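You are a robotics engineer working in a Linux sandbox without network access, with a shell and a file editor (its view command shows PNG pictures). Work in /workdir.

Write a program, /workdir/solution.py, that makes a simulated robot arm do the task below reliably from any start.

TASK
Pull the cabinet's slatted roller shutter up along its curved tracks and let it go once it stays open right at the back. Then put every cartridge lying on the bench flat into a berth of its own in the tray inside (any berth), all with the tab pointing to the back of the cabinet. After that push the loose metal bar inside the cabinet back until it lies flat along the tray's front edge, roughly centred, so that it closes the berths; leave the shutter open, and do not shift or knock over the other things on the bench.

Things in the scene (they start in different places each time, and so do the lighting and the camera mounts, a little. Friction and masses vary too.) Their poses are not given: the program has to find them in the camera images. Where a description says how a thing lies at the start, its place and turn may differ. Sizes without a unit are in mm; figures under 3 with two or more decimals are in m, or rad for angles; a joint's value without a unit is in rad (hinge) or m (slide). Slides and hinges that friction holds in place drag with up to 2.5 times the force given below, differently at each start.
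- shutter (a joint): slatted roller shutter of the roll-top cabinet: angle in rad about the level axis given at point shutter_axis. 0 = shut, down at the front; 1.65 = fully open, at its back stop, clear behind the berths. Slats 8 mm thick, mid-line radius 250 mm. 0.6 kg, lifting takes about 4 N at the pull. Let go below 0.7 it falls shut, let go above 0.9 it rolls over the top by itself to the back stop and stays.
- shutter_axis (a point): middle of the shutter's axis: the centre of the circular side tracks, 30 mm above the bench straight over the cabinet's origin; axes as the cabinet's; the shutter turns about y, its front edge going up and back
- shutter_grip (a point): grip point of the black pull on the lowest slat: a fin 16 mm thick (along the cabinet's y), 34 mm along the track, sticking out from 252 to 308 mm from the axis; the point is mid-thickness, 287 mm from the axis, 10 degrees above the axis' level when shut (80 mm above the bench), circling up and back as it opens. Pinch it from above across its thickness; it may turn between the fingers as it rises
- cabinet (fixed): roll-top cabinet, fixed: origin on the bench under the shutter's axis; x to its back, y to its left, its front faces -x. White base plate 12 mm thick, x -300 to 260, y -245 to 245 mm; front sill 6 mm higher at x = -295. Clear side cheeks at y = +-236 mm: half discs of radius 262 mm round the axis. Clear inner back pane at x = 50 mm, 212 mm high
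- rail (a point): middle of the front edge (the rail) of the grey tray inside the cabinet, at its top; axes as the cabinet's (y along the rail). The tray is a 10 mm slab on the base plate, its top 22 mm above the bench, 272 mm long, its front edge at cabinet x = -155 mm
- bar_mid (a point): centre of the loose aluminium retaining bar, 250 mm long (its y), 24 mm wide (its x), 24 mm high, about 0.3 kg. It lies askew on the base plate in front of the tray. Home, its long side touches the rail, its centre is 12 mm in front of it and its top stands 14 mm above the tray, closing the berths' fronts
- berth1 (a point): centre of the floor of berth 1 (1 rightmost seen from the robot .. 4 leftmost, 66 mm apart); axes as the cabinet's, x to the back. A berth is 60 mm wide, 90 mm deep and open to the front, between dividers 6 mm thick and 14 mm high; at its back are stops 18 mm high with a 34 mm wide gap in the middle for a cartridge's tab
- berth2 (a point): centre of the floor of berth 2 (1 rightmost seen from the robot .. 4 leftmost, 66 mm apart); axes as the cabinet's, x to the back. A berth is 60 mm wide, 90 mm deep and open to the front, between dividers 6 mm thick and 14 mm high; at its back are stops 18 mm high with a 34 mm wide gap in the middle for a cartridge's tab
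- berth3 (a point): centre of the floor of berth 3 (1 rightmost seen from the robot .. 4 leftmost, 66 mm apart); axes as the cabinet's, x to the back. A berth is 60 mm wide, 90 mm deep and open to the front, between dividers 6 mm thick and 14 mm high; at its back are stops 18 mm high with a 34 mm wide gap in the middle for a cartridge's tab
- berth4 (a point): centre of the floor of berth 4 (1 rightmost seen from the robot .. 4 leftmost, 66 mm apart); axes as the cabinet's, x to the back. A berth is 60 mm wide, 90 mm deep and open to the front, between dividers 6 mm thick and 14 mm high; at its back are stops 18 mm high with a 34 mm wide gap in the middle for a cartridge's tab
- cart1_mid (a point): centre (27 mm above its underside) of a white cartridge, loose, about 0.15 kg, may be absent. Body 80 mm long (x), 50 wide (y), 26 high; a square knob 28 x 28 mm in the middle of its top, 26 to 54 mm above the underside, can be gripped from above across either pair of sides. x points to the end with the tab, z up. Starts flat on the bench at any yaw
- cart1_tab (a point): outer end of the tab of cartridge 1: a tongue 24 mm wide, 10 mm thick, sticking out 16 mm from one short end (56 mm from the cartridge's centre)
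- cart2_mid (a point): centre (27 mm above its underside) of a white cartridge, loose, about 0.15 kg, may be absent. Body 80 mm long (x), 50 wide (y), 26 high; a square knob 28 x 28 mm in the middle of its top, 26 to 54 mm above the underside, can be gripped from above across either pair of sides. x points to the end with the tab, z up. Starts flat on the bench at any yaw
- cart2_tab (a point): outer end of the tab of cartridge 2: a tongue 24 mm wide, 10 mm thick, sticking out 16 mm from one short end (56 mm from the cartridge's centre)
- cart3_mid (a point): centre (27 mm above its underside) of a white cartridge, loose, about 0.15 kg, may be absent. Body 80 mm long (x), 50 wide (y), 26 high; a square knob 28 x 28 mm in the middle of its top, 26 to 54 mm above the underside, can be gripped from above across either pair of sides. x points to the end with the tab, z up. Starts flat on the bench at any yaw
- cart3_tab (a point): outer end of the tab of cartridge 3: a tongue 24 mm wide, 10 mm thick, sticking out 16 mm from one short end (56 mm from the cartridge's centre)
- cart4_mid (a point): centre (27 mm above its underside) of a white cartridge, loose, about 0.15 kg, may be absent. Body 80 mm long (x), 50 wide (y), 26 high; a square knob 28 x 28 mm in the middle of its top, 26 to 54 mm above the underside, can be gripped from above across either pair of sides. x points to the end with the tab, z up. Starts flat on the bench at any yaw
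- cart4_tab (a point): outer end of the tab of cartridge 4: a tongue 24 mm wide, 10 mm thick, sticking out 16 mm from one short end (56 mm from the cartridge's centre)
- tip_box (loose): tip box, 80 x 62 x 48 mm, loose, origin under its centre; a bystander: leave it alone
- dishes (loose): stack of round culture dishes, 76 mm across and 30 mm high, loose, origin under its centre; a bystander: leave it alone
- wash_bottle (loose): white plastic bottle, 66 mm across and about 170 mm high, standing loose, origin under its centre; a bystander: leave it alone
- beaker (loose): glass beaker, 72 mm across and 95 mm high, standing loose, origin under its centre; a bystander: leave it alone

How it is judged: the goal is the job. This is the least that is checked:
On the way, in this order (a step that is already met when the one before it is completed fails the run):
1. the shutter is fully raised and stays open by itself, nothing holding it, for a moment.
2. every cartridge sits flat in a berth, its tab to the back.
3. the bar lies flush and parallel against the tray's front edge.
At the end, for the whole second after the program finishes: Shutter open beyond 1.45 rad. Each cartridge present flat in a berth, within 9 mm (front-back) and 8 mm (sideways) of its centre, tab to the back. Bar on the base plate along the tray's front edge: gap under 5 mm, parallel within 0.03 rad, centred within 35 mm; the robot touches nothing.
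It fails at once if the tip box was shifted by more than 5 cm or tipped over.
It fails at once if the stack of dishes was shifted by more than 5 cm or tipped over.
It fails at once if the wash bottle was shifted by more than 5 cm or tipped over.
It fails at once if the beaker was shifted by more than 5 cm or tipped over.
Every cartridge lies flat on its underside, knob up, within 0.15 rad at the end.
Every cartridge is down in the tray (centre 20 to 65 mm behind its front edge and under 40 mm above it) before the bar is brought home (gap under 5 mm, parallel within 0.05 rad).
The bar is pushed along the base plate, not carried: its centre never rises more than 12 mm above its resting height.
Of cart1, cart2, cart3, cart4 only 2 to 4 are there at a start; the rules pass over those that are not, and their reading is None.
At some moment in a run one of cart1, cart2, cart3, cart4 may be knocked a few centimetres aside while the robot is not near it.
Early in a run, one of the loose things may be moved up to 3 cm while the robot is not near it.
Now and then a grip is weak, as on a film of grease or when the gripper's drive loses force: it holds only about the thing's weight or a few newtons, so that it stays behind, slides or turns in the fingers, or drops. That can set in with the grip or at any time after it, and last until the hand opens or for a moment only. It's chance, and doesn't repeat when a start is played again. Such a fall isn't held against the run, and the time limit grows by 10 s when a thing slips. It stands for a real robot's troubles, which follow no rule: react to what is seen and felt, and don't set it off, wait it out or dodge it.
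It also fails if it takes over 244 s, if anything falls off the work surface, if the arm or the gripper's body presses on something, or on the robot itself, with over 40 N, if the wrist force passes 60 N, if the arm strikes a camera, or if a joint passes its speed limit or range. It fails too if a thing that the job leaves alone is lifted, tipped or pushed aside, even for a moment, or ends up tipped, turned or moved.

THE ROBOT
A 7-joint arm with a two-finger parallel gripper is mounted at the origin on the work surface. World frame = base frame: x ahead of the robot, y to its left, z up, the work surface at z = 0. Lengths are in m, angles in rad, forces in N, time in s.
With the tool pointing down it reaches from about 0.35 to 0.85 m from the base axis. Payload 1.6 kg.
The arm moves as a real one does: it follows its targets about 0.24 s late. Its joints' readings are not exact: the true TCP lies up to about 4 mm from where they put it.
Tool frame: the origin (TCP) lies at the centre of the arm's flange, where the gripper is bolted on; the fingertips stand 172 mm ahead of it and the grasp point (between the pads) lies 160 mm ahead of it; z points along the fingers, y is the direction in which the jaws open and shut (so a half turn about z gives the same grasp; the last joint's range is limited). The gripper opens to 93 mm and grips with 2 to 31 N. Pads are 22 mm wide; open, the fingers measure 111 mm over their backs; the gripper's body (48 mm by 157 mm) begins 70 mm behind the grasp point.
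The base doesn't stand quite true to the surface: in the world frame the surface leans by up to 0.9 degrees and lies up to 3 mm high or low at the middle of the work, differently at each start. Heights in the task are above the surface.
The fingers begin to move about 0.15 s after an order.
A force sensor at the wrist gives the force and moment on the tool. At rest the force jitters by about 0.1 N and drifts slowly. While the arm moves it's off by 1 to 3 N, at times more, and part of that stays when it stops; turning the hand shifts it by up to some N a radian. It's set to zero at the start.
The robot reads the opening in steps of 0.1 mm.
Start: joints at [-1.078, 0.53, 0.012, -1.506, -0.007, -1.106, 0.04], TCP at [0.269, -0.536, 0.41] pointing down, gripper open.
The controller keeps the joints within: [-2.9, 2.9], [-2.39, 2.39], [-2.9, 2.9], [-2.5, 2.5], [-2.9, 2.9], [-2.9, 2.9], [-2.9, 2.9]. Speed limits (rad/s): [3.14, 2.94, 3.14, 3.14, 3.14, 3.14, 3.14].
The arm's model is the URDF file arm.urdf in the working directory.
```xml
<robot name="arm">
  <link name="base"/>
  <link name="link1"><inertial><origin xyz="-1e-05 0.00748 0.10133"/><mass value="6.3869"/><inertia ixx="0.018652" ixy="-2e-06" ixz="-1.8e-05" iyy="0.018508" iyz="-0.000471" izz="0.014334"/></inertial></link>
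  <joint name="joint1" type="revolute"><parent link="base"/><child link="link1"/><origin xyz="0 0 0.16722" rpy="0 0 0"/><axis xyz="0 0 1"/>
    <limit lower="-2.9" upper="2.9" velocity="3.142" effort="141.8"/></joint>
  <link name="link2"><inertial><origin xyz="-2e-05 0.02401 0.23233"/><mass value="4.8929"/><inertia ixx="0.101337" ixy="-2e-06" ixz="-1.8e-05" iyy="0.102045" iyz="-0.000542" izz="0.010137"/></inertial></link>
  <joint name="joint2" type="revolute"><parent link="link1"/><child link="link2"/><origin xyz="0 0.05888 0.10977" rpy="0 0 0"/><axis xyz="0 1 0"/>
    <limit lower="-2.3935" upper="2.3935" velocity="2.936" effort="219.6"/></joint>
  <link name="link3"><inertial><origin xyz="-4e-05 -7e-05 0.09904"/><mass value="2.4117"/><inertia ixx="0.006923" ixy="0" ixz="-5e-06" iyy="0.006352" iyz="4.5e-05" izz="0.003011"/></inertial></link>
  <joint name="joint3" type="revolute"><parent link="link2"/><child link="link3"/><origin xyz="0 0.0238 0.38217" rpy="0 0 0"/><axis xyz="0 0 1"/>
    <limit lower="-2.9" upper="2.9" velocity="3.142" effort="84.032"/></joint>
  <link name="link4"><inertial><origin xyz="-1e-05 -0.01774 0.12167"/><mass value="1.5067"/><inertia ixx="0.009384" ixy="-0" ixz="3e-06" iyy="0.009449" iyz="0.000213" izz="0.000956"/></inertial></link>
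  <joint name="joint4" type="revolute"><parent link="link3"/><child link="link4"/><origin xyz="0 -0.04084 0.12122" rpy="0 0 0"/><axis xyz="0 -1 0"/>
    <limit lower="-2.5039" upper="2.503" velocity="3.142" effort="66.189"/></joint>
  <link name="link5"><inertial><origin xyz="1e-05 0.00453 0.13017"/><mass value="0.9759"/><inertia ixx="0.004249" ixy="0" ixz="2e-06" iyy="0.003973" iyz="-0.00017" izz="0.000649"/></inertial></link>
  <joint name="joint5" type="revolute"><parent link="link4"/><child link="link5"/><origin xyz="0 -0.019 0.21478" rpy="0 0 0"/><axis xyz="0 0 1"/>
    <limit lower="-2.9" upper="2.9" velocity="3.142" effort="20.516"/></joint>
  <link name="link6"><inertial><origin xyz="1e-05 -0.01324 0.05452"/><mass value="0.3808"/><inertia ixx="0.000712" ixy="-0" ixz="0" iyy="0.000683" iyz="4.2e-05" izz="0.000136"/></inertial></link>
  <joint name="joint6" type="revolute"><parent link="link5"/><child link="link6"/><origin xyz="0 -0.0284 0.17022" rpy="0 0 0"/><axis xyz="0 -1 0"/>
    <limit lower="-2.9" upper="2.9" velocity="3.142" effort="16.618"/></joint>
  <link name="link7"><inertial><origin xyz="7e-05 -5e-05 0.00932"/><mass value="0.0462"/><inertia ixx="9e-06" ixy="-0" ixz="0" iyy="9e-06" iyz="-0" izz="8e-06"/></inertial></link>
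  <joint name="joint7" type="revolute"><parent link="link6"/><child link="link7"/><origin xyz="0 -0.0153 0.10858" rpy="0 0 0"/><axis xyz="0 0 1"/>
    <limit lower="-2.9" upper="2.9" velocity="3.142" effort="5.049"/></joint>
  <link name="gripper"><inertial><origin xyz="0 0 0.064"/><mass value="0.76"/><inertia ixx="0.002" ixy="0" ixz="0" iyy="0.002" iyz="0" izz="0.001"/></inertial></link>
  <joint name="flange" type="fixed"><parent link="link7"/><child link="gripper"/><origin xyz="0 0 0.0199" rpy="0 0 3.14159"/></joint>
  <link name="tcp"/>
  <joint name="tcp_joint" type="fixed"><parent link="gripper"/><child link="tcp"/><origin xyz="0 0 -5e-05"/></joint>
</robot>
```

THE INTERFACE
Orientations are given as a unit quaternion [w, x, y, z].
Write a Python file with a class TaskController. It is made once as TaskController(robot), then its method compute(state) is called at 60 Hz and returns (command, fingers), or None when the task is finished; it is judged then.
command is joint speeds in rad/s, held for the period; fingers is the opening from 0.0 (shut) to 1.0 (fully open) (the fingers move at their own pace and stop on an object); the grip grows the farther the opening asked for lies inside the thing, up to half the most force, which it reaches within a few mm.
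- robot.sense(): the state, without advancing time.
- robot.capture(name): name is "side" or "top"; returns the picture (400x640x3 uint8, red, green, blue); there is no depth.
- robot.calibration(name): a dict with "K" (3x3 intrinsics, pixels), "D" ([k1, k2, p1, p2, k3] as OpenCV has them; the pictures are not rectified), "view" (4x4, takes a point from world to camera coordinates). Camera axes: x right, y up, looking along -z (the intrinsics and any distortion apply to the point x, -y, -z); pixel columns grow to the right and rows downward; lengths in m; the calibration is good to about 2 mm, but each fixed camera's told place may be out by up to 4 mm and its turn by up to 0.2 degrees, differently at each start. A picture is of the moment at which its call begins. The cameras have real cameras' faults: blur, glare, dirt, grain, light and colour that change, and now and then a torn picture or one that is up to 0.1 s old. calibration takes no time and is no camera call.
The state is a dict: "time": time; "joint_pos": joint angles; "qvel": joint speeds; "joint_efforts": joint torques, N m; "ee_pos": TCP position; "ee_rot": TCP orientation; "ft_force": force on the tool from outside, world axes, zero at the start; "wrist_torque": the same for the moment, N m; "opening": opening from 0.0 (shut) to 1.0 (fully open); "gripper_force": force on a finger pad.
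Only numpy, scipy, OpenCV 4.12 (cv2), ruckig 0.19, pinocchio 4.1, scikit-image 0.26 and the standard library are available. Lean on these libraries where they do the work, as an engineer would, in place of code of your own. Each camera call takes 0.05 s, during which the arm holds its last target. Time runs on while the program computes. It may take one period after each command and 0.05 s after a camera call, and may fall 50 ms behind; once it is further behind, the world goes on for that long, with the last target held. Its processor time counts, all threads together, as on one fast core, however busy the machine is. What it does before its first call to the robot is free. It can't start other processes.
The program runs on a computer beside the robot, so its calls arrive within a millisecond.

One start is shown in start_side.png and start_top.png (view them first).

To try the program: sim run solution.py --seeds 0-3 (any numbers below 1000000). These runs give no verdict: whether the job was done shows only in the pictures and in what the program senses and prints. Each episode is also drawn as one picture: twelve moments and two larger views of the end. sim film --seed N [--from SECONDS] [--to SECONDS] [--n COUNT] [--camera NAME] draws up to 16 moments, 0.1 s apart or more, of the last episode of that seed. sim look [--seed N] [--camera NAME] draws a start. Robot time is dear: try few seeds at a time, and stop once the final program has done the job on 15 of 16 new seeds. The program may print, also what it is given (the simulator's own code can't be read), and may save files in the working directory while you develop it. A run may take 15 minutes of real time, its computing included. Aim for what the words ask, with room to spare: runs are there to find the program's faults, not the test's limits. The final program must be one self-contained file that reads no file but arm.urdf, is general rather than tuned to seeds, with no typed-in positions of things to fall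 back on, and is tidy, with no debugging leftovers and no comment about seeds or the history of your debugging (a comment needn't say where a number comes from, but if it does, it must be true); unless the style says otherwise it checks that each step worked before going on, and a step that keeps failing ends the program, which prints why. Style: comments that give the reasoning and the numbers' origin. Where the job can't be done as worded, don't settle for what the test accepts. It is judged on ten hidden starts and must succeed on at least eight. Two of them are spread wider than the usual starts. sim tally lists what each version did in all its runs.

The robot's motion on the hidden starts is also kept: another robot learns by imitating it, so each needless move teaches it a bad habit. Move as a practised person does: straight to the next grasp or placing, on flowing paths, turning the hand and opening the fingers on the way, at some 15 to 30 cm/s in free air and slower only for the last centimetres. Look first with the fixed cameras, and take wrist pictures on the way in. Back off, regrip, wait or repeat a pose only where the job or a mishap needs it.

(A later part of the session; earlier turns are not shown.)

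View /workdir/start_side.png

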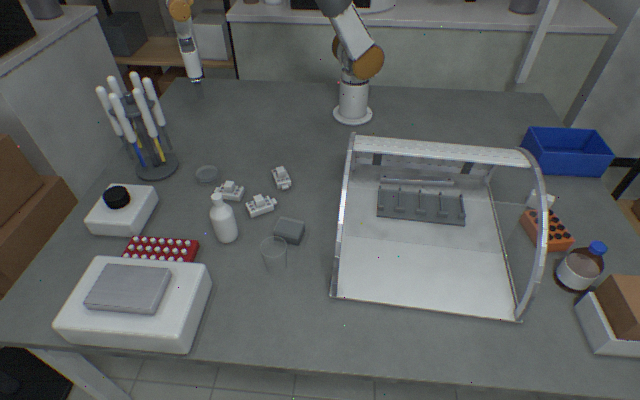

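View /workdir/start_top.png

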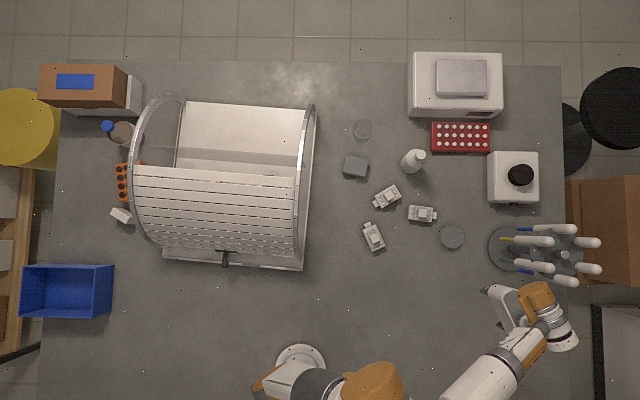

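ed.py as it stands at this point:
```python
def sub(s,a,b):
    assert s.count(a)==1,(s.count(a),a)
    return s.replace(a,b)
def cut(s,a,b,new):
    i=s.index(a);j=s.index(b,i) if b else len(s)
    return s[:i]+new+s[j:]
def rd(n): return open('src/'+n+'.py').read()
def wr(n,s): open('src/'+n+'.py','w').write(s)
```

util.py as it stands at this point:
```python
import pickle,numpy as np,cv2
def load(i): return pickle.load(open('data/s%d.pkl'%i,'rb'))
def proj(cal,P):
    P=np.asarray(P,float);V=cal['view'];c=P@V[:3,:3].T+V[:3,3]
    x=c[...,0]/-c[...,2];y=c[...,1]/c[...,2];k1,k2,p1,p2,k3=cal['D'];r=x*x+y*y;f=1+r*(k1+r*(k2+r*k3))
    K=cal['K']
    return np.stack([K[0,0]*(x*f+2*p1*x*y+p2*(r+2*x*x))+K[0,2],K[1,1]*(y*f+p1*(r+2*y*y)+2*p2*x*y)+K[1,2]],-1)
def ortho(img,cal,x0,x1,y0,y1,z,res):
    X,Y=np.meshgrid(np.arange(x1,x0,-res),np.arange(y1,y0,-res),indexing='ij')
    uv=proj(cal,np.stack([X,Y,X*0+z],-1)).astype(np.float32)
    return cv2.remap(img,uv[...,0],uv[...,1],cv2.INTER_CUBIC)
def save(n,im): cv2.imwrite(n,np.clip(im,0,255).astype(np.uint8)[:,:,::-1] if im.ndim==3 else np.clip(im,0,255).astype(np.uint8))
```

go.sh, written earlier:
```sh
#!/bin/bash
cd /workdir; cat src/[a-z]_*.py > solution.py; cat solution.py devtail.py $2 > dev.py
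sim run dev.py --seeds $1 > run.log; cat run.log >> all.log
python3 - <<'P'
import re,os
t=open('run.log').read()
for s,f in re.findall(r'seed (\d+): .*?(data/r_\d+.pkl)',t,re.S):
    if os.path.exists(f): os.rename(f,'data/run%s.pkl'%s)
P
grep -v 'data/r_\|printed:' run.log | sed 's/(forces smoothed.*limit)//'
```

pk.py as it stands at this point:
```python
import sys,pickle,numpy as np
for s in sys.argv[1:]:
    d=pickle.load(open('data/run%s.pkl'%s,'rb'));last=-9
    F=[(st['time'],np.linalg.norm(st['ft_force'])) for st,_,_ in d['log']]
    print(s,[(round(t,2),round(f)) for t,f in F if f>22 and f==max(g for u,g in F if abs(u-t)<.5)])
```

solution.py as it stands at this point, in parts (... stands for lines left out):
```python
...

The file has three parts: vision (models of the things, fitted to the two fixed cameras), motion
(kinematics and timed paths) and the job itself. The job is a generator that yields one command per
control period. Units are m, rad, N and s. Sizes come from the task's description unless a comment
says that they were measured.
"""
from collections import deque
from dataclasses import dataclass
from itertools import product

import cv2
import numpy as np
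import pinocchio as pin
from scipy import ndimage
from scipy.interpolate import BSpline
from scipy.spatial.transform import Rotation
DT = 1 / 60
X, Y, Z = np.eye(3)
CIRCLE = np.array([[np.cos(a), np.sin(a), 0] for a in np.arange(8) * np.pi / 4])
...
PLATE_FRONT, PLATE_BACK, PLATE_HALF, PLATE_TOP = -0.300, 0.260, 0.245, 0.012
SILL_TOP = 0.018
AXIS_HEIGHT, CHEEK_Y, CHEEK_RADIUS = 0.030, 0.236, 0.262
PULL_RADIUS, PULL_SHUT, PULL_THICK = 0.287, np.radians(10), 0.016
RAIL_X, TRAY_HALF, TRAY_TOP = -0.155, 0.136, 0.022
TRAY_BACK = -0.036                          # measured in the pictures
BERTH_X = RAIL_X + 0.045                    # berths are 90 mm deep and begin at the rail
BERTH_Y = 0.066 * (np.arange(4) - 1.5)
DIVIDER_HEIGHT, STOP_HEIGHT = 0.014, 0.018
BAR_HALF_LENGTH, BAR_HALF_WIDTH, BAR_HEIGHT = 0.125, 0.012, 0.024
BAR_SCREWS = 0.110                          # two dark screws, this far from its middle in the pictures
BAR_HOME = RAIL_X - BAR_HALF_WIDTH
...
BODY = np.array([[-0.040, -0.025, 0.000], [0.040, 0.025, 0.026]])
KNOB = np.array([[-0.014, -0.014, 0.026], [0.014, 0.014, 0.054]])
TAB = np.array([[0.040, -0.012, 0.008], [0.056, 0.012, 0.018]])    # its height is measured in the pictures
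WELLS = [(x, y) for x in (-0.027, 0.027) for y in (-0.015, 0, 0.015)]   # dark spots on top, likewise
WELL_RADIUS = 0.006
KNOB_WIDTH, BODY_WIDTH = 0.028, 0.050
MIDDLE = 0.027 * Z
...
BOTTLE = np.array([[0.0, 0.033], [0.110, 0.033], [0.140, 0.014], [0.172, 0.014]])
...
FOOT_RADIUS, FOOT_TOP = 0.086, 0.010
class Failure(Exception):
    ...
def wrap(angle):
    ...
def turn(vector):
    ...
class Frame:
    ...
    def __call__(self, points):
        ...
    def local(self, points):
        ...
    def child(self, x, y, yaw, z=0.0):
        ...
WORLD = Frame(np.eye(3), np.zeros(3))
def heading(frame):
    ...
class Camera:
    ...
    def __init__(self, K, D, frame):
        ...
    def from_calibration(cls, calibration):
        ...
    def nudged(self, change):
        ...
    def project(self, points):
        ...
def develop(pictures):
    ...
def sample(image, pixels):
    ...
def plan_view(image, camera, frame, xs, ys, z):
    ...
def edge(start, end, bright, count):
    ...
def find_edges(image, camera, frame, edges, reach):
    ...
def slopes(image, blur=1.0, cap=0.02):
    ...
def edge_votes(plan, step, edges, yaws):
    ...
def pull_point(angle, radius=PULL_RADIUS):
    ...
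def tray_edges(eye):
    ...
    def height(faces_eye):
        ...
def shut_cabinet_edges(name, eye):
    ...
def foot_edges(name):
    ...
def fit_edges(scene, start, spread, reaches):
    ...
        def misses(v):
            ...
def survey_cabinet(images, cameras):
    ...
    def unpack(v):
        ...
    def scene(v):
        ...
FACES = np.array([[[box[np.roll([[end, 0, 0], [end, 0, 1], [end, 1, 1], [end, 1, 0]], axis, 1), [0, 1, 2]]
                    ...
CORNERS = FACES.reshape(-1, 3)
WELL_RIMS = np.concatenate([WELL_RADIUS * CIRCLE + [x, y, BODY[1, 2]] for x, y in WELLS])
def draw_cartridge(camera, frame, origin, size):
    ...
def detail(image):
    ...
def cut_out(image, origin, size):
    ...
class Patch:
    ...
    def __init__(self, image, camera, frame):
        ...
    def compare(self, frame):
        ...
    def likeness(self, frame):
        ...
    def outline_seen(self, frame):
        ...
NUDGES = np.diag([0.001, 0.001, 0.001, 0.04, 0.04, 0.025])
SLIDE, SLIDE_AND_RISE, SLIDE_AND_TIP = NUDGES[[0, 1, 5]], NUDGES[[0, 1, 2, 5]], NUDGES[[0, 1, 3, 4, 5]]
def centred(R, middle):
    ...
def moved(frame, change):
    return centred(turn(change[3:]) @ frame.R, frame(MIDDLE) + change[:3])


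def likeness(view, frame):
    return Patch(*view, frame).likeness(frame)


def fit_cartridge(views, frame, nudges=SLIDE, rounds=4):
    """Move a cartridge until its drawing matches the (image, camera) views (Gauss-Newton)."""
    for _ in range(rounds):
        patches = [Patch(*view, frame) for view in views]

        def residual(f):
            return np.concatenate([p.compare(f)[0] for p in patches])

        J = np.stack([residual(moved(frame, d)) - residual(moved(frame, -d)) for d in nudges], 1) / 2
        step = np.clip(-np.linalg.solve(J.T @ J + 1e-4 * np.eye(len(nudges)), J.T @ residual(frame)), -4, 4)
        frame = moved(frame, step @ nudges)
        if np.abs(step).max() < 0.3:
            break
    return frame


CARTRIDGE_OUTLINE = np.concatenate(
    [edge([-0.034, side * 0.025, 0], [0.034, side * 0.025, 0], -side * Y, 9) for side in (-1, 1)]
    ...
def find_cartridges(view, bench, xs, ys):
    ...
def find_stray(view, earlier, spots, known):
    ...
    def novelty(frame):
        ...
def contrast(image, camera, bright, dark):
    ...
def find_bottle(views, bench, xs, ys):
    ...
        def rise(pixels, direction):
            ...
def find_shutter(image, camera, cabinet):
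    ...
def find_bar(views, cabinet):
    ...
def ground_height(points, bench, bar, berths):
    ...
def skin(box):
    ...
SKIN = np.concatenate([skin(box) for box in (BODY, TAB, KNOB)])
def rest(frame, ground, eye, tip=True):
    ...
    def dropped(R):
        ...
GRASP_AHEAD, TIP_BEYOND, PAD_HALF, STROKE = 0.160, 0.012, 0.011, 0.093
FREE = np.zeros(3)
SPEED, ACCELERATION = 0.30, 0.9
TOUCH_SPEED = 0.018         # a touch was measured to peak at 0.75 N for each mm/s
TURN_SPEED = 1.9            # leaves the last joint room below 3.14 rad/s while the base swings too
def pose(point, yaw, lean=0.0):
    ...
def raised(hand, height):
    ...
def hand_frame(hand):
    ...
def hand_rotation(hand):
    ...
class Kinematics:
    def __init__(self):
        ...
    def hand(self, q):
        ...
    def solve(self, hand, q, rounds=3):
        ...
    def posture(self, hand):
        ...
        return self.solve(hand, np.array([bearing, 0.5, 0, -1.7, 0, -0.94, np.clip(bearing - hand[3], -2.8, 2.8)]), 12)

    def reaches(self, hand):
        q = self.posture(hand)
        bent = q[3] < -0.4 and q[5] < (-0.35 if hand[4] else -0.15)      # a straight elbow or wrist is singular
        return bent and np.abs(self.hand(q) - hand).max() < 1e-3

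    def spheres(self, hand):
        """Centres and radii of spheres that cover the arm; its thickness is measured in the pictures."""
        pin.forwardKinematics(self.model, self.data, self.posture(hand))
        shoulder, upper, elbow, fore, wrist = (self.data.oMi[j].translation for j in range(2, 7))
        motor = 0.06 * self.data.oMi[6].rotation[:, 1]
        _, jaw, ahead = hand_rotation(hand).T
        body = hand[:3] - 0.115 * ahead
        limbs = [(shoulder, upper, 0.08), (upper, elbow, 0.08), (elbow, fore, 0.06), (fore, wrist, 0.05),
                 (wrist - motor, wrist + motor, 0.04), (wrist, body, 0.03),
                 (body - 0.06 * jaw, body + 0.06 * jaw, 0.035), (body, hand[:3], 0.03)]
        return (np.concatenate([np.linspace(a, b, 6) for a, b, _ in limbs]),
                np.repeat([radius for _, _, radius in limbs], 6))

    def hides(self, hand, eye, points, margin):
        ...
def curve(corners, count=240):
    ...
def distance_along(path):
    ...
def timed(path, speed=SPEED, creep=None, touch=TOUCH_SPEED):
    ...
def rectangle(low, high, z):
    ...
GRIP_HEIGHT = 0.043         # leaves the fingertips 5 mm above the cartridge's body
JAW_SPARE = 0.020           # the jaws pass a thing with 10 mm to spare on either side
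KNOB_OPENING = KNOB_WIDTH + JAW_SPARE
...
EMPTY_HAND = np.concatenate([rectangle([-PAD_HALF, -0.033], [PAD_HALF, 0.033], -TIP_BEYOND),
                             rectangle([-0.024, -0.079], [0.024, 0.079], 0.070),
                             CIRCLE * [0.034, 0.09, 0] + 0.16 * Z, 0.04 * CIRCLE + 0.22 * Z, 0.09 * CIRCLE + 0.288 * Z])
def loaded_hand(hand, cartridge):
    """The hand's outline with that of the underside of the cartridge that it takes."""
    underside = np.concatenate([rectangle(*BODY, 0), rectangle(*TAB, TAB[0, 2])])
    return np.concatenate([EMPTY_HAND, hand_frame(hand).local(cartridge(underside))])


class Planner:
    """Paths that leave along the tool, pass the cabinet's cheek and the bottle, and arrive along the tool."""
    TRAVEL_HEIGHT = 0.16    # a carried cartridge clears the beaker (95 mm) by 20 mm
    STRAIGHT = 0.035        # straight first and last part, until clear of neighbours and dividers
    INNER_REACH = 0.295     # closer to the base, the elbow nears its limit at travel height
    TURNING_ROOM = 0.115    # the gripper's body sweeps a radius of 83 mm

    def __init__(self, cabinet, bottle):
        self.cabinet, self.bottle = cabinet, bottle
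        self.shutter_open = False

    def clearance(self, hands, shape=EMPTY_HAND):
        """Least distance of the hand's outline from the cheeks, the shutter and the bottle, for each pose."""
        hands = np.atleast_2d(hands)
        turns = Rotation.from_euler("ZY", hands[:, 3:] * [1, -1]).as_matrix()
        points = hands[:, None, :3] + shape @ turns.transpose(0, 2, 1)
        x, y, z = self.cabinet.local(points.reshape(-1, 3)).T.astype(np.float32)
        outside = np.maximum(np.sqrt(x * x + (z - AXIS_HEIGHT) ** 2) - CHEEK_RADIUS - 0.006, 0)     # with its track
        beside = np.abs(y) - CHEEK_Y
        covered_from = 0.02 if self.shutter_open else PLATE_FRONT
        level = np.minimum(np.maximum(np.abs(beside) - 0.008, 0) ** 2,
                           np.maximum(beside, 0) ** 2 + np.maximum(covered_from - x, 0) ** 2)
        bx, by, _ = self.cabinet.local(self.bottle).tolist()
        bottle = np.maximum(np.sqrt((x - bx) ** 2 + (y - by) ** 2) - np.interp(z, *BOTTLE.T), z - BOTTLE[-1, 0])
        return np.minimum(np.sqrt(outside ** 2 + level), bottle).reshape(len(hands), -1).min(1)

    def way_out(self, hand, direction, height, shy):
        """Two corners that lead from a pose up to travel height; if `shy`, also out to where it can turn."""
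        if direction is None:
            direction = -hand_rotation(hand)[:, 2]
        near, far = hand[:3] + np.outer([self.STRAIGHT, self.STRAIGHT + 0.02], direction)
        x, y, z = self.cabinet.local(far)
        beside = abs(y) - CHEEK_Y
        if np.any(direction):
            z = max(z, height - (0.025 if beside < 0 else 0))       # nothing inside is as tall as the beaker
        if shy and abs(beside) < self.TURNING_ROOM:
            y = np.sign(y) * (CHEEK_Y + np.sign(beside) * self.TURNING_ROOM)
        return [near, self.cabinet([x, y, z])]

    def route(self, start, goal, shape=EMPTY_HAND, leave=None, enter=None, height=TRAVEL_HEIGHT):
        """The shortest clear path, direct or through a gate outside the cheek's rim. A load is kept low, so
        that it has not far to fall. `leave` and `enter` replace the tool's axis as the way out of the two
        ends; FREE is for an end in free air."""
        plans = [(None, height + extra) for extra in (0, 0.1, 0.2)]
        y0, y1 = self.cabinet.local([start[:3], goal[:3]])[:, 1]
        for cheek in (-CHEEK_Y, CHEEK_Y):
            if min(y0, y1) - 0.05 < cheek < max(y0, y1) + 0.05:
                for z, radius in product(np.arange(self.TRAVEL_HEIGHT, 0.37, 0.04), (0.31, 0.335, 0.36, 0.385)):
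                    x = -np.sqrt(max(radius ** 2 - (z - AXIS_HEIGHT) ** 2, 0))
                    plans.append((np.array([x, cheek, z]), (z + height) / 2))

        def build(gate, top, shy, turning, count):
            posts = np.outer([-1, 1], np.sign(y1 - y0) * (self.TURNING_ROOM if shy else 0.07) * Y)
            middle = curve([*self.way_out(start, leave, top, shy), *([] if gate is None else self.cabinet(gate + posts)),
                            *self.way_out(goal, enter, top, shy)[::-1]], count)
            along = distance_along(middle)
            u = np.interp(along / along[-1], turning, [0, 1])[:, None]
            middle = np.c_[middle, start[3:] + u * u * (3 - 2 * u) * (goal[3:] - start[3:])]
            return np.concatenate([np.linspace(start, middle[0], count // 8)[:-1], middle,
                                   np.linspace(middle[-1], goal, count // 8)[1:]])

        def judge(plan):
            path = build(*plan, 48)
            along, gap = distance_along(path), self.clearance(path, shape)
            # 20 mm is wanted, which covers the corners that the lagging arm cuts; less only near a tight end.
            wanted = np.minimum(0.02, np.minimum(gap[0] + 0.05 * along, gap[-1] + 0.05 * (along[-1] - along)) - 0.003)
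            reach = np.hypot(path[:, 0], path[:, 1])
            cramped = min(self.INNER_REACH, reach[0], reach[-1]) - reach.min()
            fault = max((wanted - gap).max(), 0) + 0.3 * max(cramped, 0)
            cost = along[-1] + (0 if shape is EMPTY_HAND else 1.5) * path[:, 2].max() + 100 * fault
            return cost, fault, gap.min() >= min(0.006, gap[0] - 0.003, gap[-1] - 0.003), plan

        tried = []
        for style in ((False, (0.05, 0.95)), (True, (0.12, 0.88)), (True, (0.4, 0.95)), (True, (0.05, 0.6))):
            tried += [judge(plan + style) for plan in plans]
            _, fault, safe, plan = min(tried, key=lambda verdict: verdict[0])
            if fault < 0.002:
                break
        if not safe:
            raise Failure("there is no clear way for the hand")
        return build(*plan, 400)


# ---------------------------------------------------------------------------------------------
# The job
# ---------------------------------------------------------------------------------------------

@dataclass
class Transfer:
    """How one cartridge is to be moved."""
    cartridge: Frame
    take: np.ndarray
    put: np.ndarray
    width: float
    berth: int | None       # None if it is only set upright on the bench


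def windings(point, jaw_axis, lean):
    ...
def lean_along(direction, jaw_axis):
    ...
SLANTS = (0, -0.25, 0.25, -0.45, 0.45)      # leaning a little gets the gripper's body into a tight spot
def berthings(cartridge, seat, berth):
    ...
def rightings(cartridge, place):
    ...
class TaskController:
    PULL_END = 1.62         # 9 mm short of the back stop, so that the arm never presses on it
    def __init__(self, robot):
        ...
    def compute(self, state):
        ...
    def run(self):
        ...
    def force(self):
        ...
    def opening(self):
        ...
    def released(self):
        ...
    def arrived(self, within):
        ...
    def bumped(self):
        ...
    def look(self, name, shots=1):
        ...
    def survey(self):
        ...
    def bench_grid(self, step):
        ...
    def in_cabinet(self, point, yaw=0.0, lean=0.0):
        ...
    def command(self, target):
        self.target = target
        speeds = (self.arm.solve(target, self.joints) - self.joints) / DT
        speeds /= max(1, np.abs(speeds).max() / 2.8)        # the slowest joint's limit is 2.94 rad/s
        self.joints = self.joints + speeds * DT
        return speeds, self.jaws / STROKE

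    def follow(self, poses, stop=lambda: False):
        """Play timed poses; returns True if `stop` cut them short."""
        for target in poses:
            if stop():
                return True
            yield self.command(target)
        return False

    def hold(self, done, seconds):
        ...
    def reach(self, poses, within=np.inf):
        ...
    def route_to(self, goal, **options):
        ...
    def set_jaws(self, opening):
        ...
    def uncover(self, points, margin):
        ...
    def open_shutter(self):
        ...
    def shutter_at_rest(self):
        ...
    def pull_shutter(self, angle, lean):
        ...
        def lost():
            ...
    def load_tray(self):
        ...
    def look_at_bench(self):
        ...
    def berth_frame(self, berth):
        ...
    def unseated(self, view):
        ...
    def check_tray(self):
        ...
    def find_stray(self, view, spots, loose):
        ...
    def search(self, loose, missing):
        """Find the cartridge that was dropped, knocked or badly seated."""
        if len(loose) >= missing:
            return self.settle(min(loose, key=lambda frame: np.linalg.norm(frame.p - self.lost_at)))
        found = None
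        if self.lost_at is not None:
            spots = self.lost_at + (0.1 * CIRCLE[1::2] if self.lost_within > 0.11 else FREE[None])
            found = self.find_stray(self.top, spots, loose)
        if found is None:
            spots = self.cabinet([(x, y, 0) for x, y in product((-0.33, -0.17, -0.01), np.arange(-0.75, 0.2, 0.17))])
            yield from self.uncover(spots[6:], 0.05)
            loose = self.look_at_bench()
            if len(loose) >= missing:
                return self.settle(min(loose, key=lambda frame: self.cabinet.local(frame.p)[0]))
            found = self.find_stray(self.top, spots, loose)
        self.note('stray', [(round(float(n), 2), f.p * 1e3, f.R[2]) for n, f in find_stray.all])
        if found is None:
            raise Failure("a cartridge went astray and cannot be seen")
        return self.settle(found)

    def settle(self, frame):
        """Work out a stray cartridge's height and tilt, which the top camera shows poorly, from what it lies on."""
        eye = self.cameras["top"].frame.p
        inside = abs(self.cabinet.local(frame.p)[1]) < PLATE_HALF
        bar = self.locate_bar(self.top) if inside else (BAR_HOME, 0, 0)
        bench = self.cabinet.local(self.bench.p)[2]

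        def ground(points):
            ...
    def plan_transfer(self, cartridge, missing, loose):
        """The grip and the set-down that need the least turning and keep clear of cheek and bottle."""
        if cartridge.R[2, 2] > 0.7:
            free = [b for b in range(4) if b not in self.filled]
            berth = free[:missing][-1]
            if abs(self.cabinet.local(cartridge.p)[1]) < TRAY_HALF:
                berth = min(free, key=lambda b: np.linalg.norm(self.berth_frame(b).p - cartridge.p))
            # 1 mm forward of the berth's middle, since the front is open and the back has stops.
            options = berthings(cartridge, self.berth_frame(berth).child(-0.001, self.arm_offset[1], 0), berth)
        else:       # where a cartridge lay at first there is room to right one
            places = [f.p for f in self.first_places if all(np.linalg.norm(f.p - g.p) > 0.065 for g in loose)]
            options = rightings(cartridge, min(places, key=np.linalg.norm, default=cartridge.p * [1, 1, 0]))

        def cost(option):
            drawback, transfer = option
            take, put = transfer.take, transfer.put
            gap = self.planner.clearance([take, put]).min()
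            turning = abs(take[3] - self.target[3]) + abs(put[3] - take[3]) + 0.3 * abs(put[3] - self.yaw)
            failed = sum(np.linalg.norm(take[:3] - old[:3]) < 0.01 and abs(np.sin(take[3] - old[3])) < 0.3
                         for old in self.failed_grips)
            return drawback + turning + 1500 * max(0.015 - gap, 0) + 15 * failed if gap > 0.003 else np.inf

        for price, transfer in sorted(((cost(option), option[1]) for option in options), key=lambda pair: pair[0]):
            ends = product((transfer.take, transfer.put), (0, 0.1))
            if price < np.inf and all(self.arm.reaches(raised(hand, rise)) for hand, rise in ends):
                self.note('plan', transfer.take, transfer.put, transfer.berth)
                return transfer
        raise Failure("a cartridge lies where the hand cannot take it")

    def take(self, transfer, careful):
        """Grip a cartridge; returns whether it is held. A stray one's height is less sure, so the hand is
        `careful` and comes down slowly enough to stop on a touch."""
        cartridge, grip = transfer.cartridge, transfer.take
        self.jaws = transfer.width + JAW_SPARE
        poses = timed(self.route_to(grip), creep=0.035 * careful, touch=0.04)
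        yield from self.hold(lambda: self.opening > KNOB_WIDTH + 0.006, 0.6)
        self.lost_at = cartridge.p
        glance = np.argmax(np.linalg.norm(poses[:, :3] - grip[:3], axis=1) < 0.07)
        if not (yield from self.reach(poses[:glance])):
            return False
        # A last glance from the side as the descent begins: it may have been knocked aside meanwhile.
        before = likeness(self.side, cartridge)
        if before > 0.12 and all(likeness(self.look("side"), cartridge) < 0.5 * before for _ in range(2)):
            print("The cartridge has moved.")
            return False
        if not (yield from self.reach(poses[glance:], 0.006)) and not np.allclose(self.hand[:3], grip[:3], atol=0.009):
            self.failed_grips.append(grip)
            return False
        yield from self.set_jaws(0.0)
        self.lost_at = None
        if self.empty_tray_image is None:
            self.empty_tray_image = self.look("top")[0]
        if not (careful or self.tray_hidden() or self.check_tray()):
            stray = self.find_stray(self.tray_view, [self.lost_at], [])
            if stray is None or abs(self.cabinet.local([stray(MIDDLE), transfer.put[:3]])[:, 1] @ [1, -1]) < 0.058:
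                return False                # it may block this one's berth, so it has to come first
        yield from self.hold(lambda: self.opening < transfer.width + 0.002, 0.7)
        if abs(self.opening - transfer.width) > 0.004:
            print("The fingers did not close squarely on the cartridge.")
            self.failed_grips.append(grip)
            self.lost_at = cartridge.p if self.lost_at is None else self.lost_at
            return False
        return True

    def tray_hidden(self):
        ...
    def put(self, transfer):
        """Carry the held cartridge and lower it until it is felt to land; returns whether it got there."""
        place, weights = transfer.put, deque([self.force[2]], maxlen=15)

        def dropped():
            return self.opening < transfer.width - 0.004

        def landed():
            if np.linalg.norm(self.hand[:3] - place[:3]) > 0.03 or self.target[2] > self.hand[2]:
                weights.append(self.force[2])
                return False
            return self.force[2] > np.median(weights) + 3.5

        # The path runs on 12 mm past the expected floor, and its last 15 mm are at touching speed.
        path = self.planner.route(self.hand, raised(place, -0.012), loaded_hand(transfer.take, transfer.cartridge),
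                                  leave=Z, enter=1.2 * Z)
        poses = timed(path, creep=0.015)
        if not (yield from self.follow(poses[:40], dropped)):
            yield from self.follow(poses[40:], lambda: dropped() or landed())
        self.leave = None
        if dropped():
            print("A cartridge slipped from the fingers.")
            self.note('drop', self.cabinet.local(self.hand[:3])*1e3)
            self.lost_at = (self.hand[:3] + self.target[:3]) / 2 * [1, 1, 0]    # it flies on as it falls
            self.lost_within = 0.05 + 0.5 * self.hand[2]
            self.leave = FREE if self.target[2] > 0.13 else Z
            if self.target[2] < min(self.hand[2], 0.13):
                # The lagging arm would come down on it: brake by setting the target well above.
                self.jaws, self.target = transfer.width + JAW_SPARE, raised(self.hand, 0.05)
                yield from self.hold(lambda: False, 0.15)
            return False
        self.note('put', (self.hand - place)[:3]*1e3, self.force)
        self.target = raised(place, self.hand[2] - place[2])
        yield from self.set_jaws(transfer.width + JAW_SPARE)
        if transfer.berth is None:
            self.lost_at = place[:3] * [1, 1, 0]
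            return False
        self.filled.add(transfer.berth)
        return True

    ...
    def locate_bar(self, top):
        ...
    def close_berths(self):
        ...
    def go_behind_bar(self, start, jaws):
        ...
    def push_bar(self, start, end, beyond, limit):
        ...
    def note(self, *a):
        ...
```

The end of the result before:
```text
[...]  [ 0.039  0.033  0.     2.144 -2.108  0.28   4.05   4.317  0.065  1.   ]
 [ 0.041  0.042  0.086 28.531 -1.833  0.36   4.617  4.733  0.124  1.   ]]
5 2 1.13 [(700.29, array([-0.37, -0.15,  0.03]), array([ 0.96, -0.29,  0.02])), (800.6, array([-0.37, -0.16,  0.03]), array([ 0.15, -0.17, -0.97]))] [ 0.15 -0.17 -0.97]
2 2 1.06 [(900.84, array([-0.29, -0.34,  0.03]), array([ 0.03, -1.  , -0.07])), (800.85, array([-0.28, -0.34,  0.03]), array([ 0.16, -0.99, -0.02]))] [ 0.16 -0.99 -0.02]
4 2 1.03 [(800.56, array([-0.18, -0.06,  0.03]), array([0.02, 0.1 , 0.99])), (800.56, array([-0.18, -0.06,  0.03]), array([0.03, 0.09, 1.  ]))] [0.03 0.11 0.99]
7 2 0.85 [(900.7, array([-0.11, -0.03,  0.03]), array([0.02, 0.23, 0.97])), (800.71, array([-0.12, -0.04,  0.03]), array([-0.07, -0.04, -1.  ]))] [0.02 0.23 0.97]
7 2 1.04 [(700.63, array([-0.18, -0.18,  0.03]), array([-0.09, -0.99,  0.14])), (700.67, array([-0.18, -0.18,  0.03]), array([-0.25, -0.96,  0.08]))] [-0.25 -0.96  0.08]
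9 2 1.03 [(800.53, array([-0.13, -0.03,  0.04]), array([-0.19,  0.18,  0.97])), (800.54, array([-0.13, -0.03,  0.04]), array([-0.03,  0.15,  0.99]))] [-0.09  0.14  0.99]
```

```bash
cd /workdir; python3 - <<'E'
from ed import *
s=rd('e_motion')
s=sub(s,"    def spheres(",'''    def can_follow(self, path, q):
        """Whether the joints get along a path from `q` without a jump or a stop at a limit."""
        for hand in path[::10]:
            q, before = self.solve(hand, q), q
            if np.abs(q - before).max() > 0.6 or np.abs(wrap(self.hand(q) - hand)).max() > 0.005:
                return False
        return True

    def spheres(''')
wr('e_motion',s)
s=rd('f_job')
s=cut(s,"        for price, transfer in sorted","    def take(",'''        for price, transfer in sorted(((cost(option), option[1]) for option in options), key=lambda pair: pair[0]):
            if price < np.inf and self.arm.reaches(transfer.take) and self.arm.reaches(transfer.put):
                with suppress(Failure):
                    transfer.approach = self.route_to(transfer.take)
                    # The carry runs on 12 mm past the expected floor; it ends when the floor is felt.
                    transfer.carry = self.planner.route(transfer.take, raised(transfer.put, -0.012),
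                                                        loaded_hand(transfer.take, cartridge), leave=Z, enter=1.2 * Z)
                    if self.arm.can_follow(np.concatenate([transfer.approach, transfer.carry]), self.joints):
                        self.note('plan', transfer.take, transfer.put, transfer.berth, price)
                        return transfer
        raise Failure("a cartridge lies where the hand cannot take it")

''')
s=sub(s,"set upright on the bench\n","set upright on the bench\n    approach: np.ndarray = None\n    carry: np.ndarray = None\n")
s=sub(s,"timed(self.route_to(grip), creep","timed(transfer.approach, creep")
s=cut(s,"        # The path runs on 12 mm","        if not (yield from self.follow(poses[:40]","        poses = timed(transfer.carry, creep=0.014)\n")
s=sub(s,"""        speeds /= max(1, np.abs(speeds).max() / 2.8)        # the slowest joint's limit is 2.94 rad/s
""","""        self.limited = np.abs(speeds).max() > JOINT_SPEED
        if self.limited:
            speeds *= JOINT_SPEED / np.abs(speeds).max()
""")
s=sub(s,"""            yield self.command(target)
        return False
""","""            for _ in range(10):             # where a joint cannot keep up, the path waits for it
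                yield self.command(target)
                if not self.limited:
                    break
        return False
""")
s=sub(s,"""            raise Failure("a cartridge went astray and cannot be seen")
""","""            raise Failure("a cartridge went astray and cannot be seen")
        if abs(found.R[2, 2]) > 0.7:
            # Knob up and knob down have the same outline, but the underside is plain. If that reading has
            # led to two failed grips, the other one gets its turn.
            failures = sum(np.linalg.norm((grip[:3] - found(MIDDLE))[:2]) < 0.025 for grip in self.failed_grips)
            self.note('pattern', pattern(self.top, found))
            knob_up = (pattern(self.top, found) > 0.08) == (failures % 4 < 2)
            if knob_up != (found.R[2, 2] > 0):
                found = fit_cartridge([self.top], centred(found.R @ turn(np.pi * X), found(MIDDLE)), SLIDE_AND_TIP, 10)
""")
wr('f_job',s)
s=rd('a_head');s=sub(s,"from dataclasses","from contextlib import suppress\nfrom dataclasses");wr('a_head',s)
s=rd('c_cart')
s=sub(s,"def fit_cartridge(",'''def pattern(view, frame):
    """How mottled the broad face that lies uppermost is, as a share of its contrast with the ground."""
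    z = BODY[1, 2] * (frame.R[2, 2] > 0)
    face = plan_view(*view, frame, np.arange(-0.033, 0.034, 0.002), np.arange(-0.018, 0.019, 0.002), z)
    mottle = np.std(cv2.GaussianBlur(face, (0, 0), 1.0) - cv2.GaussianBlur(face, (0, 0), 5.0))
    return mottle / max(Patch(*view, frame).compare(frame)[1][2], 0.03)


def fit_cartridge(''')
wr('c_cart',s)
E
cat src/[a-z]_*.py > solution.py
python3 - <<'E'
from util import *
from solution import *
o=[]
for i in range(24):
    d=load(i);cams={n:Camera.from_calibration(d[n+'_cal']) for n in('top','side')}
    v=(develop(d['top'][:2]),cams['top'])
    o+=[pattern(v,f) for f in find_cartridges(v,WORLD,np.arange(.2,.9,.003),np.arange(-.6,0,.003))]
print(len(o),np.percentile(o,[0,5,50,100]))
for sd,t0,sp in((5,13.8,[-.37,-.15]),(7,15.2,[-.11,-.036])):
    d=pickle.load(open('data/run%s.pkl'%sd,'rb'));F=Frame(*d['cab']);k=d['cams']['top'];c=Camera(k[0],k[1],Frame(k[2],k[3]))
    P=[(t,p) for t,n,p in d['pics'] if n=='top'];g=lambda a,b:[p for t,p in P if a<t<b]
    v=(develop(g(t0-.15,t0+.15)[-2:]),c);r=find_stray(v,[develop(g(-1,1))],[F([*sp,0])],[]);print(sd,r.R[2],pattern(v,r))
E
./go.sh 10-17 | grep -v 'drawn\| berth [0-3] -\?[0-9]\| loose\| plan'
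```

```text
78 [0.09731314 0.11371623 0.18129423 0.31327702]
5 [ 0.18863053 -0.1446023  -0.97134376] 0.2585232427637882
7 [0.04483995 0.23575285 0.97077802] 0.07616063761252183
seed 10: ran (1.77 s, 0.17 s of it while the program computed)
  peaks : {'wrist_N': 0.01, 'joint_speed': 0.0}
    0.0 survey [ 0.62  0.24 -0.  ] -0.06 3 [2.93 0.11]
    Traceback (most recent call last):
      File "/workdir/dev.py", line 1424, in compute
        try: c=super().compute(st)
               ~~~~~~~~~~~~~~~^^^^
      File "/workdir/dev.py", line 906, in compute
        return next(self.job, None)
      File "/workdir/dev.py", line 914, in run
        yield from self.open_shutter()
      File "/workdir/dev.py", line 1039, in open_shutter
        let_go_at = yield from self.pull_shutter(angle, lean)
                    ^^^^^^^^^^^^^^^^^^^^^^^^^^^^^^^^^^^^^^^^^
      File "/workdir/dev.py", line 1081, in pull_shutter
        if (yield from self.reach(timed(self.route_to(arc[0]), creep=0, touch=0.05), 0.010)):
            ^^^^^^^^^^^^^^^^^^^^^^^^^^^^^^^^^^^^^^^^^^^^^^^^^^^^^^^^^^^^^^^^^^^^^^^^^^^^^^^
      File "/workdir/dev.py", line 998, in reach
        if not (yield from self.follow(poses, self.bumped)):
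                ^^^^^^^^^^^^^^^^^^^^^^^^^^^^^^^^^^^^^^^^^^
      File "/workdir/dev.py", line 985, in follow
        yield self.command(target)
              ~~~~~~~~~~~~^^^^^^^^
      File "/workdir/dev.py", line 973, in command
        self.limited = np.abs(speeds).max() > JOINT_SPEED
                                              ^^^^^^^^^^^
    NameError: name 'JOINT_SPEED' is not defined. Did you mean: 'TOUCH_SPEED'?
seed 11: ran (1.76 s, 0.16 s of it while the program computed)
  peaks : {'wrist_N': 0.01, 'joint_speed': 0.0}
    0.0 survey [ 0.6   0.26 -0.  ] -0.07 3 [1.1  1.82]
    Traceback (most recent call last):
      File "/workdir/dev.py", line 1424, in compute
        try: c=super().compute(st)
               ~~~~~~~~~~~~~~~^^^^
      File "/workdir/dev.py", line 906, in compute
        return next(self.job, None)
      File "/workdir/dev.py", line 914, in run
        yield from self.open_shutter()
      File "/workdir/dev.py", line 1039, in open_shutter
        let_go_at = yield from self.pull_shutter(angle, lean)
                    ^^^^^^^^^^^^^^^^^^^^^^^^^^^^^^^^^^^^^^^^^
      File "/workdir/dev.py", line 1081, in pull_shutter
        if (yield from self.reach(timed(self.route_to(arc[0]), creep=0, touch=0.05), 0.010)):
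            ^^^^^^^^^^^^^^^^^^^^^^^^^^^^^^^^^^^^^^^^^^^^^^^^^^^^^^^^^^^^^^^^^^^^^^^^^^^^^^^
      File "/workdir/dev.py", line 998, in reach
        if not (yield from self.follow(poses, self.bumped)):
                ^^^^^^^^^^^^^^^^^^^^^^^^^^^^^^^^^^^^^^^^^^
      File "/workdir/dev.py", line 985, in follow
        yield self.command(target)
              ~~~~~~~~~~~~^^^^^^^^
      File "/workdir/dev.py", line 973, in command
        self.limited = np.abs(speeds).max() > JOINT_SPEED
                                              ^^^^^^^^^^^
    NameError: name 'JOINT_SPEED' is not defined. Did you mean: 'TOUCH_SPEED'?
seed 12: ran (1.78 s, 0.18 s of it while the program computed)
  peaks : {'wrist_N': 0.02, 'joint_speed': 0.0}
    0.0 survey [ 0.69  0.15 -0.  ] -0.05 3 [0.17 0.59]
    Traceback (most recent call last):
      File "/workdir/dev.py", line 1424, in compute
        try: c=super().compute(st)
               ~~~~~~~~~~~~~~~^^^^
      File "/workdir/dev.py", line 906, in compute
        return next(self.job, None)
      File "/workdir/dev.py", line 914, in run
        yield from self.open_shutter()
      File "/workdir/dev.py", line 1039, in open_shutter
        let_go_at = yield from self.pull_shutter(angle, lean)
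                    ^^^^^^^^^^^^^^^^^^^^^^^^^^^^^^^^^^^^^^^^^
      File "/workdir/dev.py", line 1081, in pull_shutter
        if (yield from self.reach(timed(self.route_to(arc[0]), creep=0, touch=0.05), 0.010)):
            ^^^^^^^^^^^^^^^^^^^^^^^^^^^^^^^^^^^^^^^^^^^^^^^^^^^^^^^^^^^^^^^^^^^^^^^^^^^^^^^
      File "/workdir/dev.py", line 998, in reach
        if not (yield from self.follow(poses, self.bumped)):
                ^^^^^^^^^^^^^^^^^^^^^^^^^^^^^^^^^^^^^^^^^^
      File "/workdir/dev.py", line 985, in follow
        yield self.command(target)
              ~~~~~~~~~~~~^^^^^^^^
      File "/workdir/dev.py", line 973, in command
        self.limited = np.abs(speeds).max() > JOINT_SPEED
                                              ^^^^^^^^^^^
    NameError: name 'JOINT_SPEED' is not defined. Did you mean: 'TOUCH_SPEED'?
seed 13: ran (1.76 s, 0.16 s of it while the program computed)
  peaks : {'wrist_N': 0.01, 'joint_speed': 0.0}
    0.0 survey [0.71 0.24 0.  ] -0.04 4 [-2.77 -1.81]
    Traceback (most recent call last):
      File "/workdir/dev.py", line 1424, in compute
        try: c=super().compute(st)
               ~~~~~~~~~~~~~~~^^^^
      File "/workdir/dev.py", line 906, in compute
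        return next(self.job, None)
      File "/workdir/dev.py", line 914, in run
        yield from self.open_shutter()
      File "/workdir/dev.py", line 1039, in open_shutter
        let_go_at = yield from self.pull_shutter(angle, lean)
                    ^^^^^^^^^^^^^^^^^^^^^^^^^^^^^^^^^^^^^^^^^
      File "/workdir/dev.py", line 1081, in pull_shutter
        if (yield from self.reach(timed(self.route_to(arc[0]), creep=0, touch=0.05), 0.010)):
            ^^^^^^^^^^^^^^^^^^^^^^^^^^^^^^^^^^^^^^^^^^^^^^^^^^^^^^^^^^^^^^^^^^^^^^^^^^^^^^^
      File "/workdir/dev.py", line 998, in reach
        if not (yield from self.follow(poses, self.bumped)):
                ^^^^^^^^^^^^^^^^^^^^^^^^^^^^^^^^^^^^^^^^^^
      File "/workdir/dev.py", line 985, in follow
        yield self.command(target)
              ~~~~~~~~~~~~^^^^^^^^
      File "/workdir/dev.py", line 973, in command
        self.limited = np.abs(speeds).max() > JOINT_SPEED
                                              ^^^^^^^^^^^
    NameError: name 'JOINT_SPEED' is not defined. Did you mean: 'TOUCH_SPEED'?
seed 14: ran (2.04 s, 0.44 s of it while the program computed)
  peaks : {'wrist_N': 0.01, 'joint_speed': 0.0}
    0.0 survey [ 0.7   0.21 -0.  ] 0.06 2 [ 1.99 -1.58]
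    Traceback (most recent call last):
      File "/workdir/dev.py", line 1424, in compute
        try: c=super().compute(st)
               ~~~~~~~~~~~~~~~^^^^
      File "/workdir/dev.py", line 906, in compute
        return next(self.job, None)
      File "/workdir/dev.py", line 914, in run
        yield from self.open_shutter()
      File "/workdir/dev.py", line 1039, in open_shutter
        let_go_at = yield from self.pull_shutter(angle, lean)
                    ^^^^^^^^^^^^^^^^^^^^^^^^^^^^^^^^^^^^^^^^^
      File "/workdir/dev.py", line 1081, in pull_shutter
        if (yield from self.reach(timed(self.route_to(arc[0]), creep=0, touch=0.05), 0.010)):
            ^^^^^^^^^^^^^^^^^^^^^^^^^^^^^^^^^^^^^^^^^^^^^^^^^^^^^^^^^^^^^^^^^^^^^^^^^^^^^^^
      File "/workdir/dev.py", line 998, in reach
        if not (yield from self.follow(poses, self.bumped)):
                ^^^^^^^^^^^^^^^^^^^^^^^^^^^^^^^^^^^^^^^^^^
      File "/workdir/dev.py", line 985, in follow
        yield self.command(target)
              ~~~~~~~~~~~~^^^^^^^^
      File "/workdir/dev.py", line 973, in command
        self.limited = np.abs(speeds).max() > JOINT_SPEED
                                              ^^^^^^^^^^^
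    NameError: name 'JOINT_SPEED' is not defined. Did you mean: 'TOUCH_SPEED'?
seed 15: ran (1.84 s, 0.24 s of it while the program computed)
  peaks : {'wrist_N': 0.01, 'joint_speed': 0.0}
    0.0 survey [0.69 0.17 0.  ] -0.07 3 [-3.32 -1.49]
    Traceback (most recent call last):
      File "/workdir/dev.py", line 1424, in compute
        try: c=super().compute(st)
               ~~~~~~~~~~~~~~~^^^^
      File "/workdir/dev.py", line 906, in compute
        return next(self.job, None)
      File "/workdir/dev.py", line 914, in run
        yield from self.open_shutter()
      File "/workdir/dev.py", line 1039, in open_shutter
        let_go_at = yield from self.pull_shutter(angle, lean)
                    ^^^^^^^^^^^^^^^^^^^^^^^^^^^^^^^^^^^^^^^^^
      File "/workdir/dev.py", line 1081, in pull_shutter
        if (yield from self.reach(timed(self.route_to(arc[0]), creep=0, touch=0.05), 0.010)):
            ^^^^^^^^^^^^^^^^^^^^^^^^^^^^^^^^^^^^^^^^^^^^^^^^^^^^^^^^^^^^^^^^^^^^^^^^^^^^^^^
      File "/workdir/dev.py", line 998, in reach
        if not (yield from self.follow(poses, self.bumped)):
                ^^^^^^^^^^^^^^^^^^^^^^^^^^^^^^^^^^^^^^^^^^
      File "/workdir/dev.py", line 985, in follow
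        yield self.command(target)
              ~~~~~~~~~~~~^^^^^^^^
      File "/workdir/dev.py", line 973, in command
        self.limited = np.abs(speeds).max() > JOINT_SPEED
                                              ^^^^^^^^^^^
    NameError: name 'JOINT_SPEED' is not defined. Did you mean: 'TOUCH_SPEED'?
seed 16: ran (1.91 s, 0.31 s of it while the program computed)
  peaks : {'wrist_N': 0.03, 'joint_speed': 0.0}
    0.0 survey [ 0.69  0.11 -0.  ] -0.03 3 [ 0.45 -1.28]
    Traceback (most recent call last):
      File "/workdir/dev.py", line 1424, in compute
        try: c=super().compute(st)
               ~~~~~~~~~~~~~~~^^^^
      File "/workdir/dev.py", line 906, in compute
        return next(self.job, None)
      File "/workdir/dev.py", line 914, in run
        yield from self.open_shutter()
      File "/workdir/dev.py", line 1039, in open_shutter
        let_go_at = yield from self.pull_shutter(angle, lean)
                    ^^^^^^^^^^^^^^^^^^^^^^^^^^^^^^^^^^^^^^^^^
      File "/workdir/dev.py", line 1081, in pull_shutter
        if (yield from self.reach(timed(self.route_to(arc[0]), creep=0, touch=0.05), 0.010)):
            ^^^^^^^^^^^^^^^^^^^^^^^^^^^^^^^^^^^^^^^^^^^^^^^^^^^^^^^^^^^^^^^^^^^^^^^^^^^^^^^
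      File "/workdir/dev.py", line 998, in reach
        if not (yield from self.follow(poses, self.bumped)):
                ^^^^^^^^^^^^^^^^^^^^^^^^^^^^^^^^^^^^^^^^^^
      File "/workdir/dev.py", line 985, in follow
        yield self.command(target)
              ~~~~~~~~~~~~^^^^^^^^
      File "/workdir/dev.py", line 973, in command
        self.limited = np.abs(speeds).max() > JOINT_SPEED
                                              ^^^^^^^^^^^
    NameError: name 'JOINT_SPEED' is not defined. Did you mean: 'TOUCH_SPEED'?
seed 17: ran (1.82 s, 0.22 s of it while the program computed)
  peaks : {'wrist_N': 0.02, 'joint_speed': 0.0}
    0.0 survey [ 0.63  0.26 -0.  ] -0.02 4 [-0.3   0.27]
    Traceback (most recent call last):
      File "/workdir/dev.py", line 1424, in compute
        try: c=super().compute(st)
               ~~~~~~~~~~~~~~~^^^^
      File "/workdir/dev.py", line 906, in compute
        return next(self.job, None)
      File "/workdir/dev.py", line 914, in run
        yield from self.open_shutter()
      File "/workdir/dev.py", line 1039, in open_shutter
        let_go_at = yield from self.pull_shutter(angle, lean)
                    ^^^^^^^^^^^^^^^^^^^^^^^^^^^^^^^^^^^^^^^^^
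      File "/workdir/dev.py", line 1081, in pull_shutter
        if (yield from self.reach(timed(self.route_to(arc[0]), creep=0, touch=0.05), 0.010)):
            ^^^^^^^^^^^^^^^^^^^^^^^^^^^^^^^^^^^^^^^^^^^^^^^^^^^^^^^^^^^^^^^^^^^^^^^^^^^^^^^
      File "/workdir/dev.py", line 998, in reach
        if not (yield from self.follow(poses, self.bumped)):
                ^^^^^^^^^^^^^^^^^^^^^^^^^^^^^^^^^^^^^^^^^^
      File "/workdir/dev.py", line 985, in follow
        yield self.command(target)
              ~~~~~~~~~~~~^^^^^^^^
      File "/workdir/dev.py", line 973, in command
        self.limited = np.abs(speeds).max() > JOINT_SPEED
                                              ^^^^^^^^^^^
    NameError: name 'JOINT_SPEED' is not defined. Did you mean: 'TOUCH_SPEED'?
8 run
```

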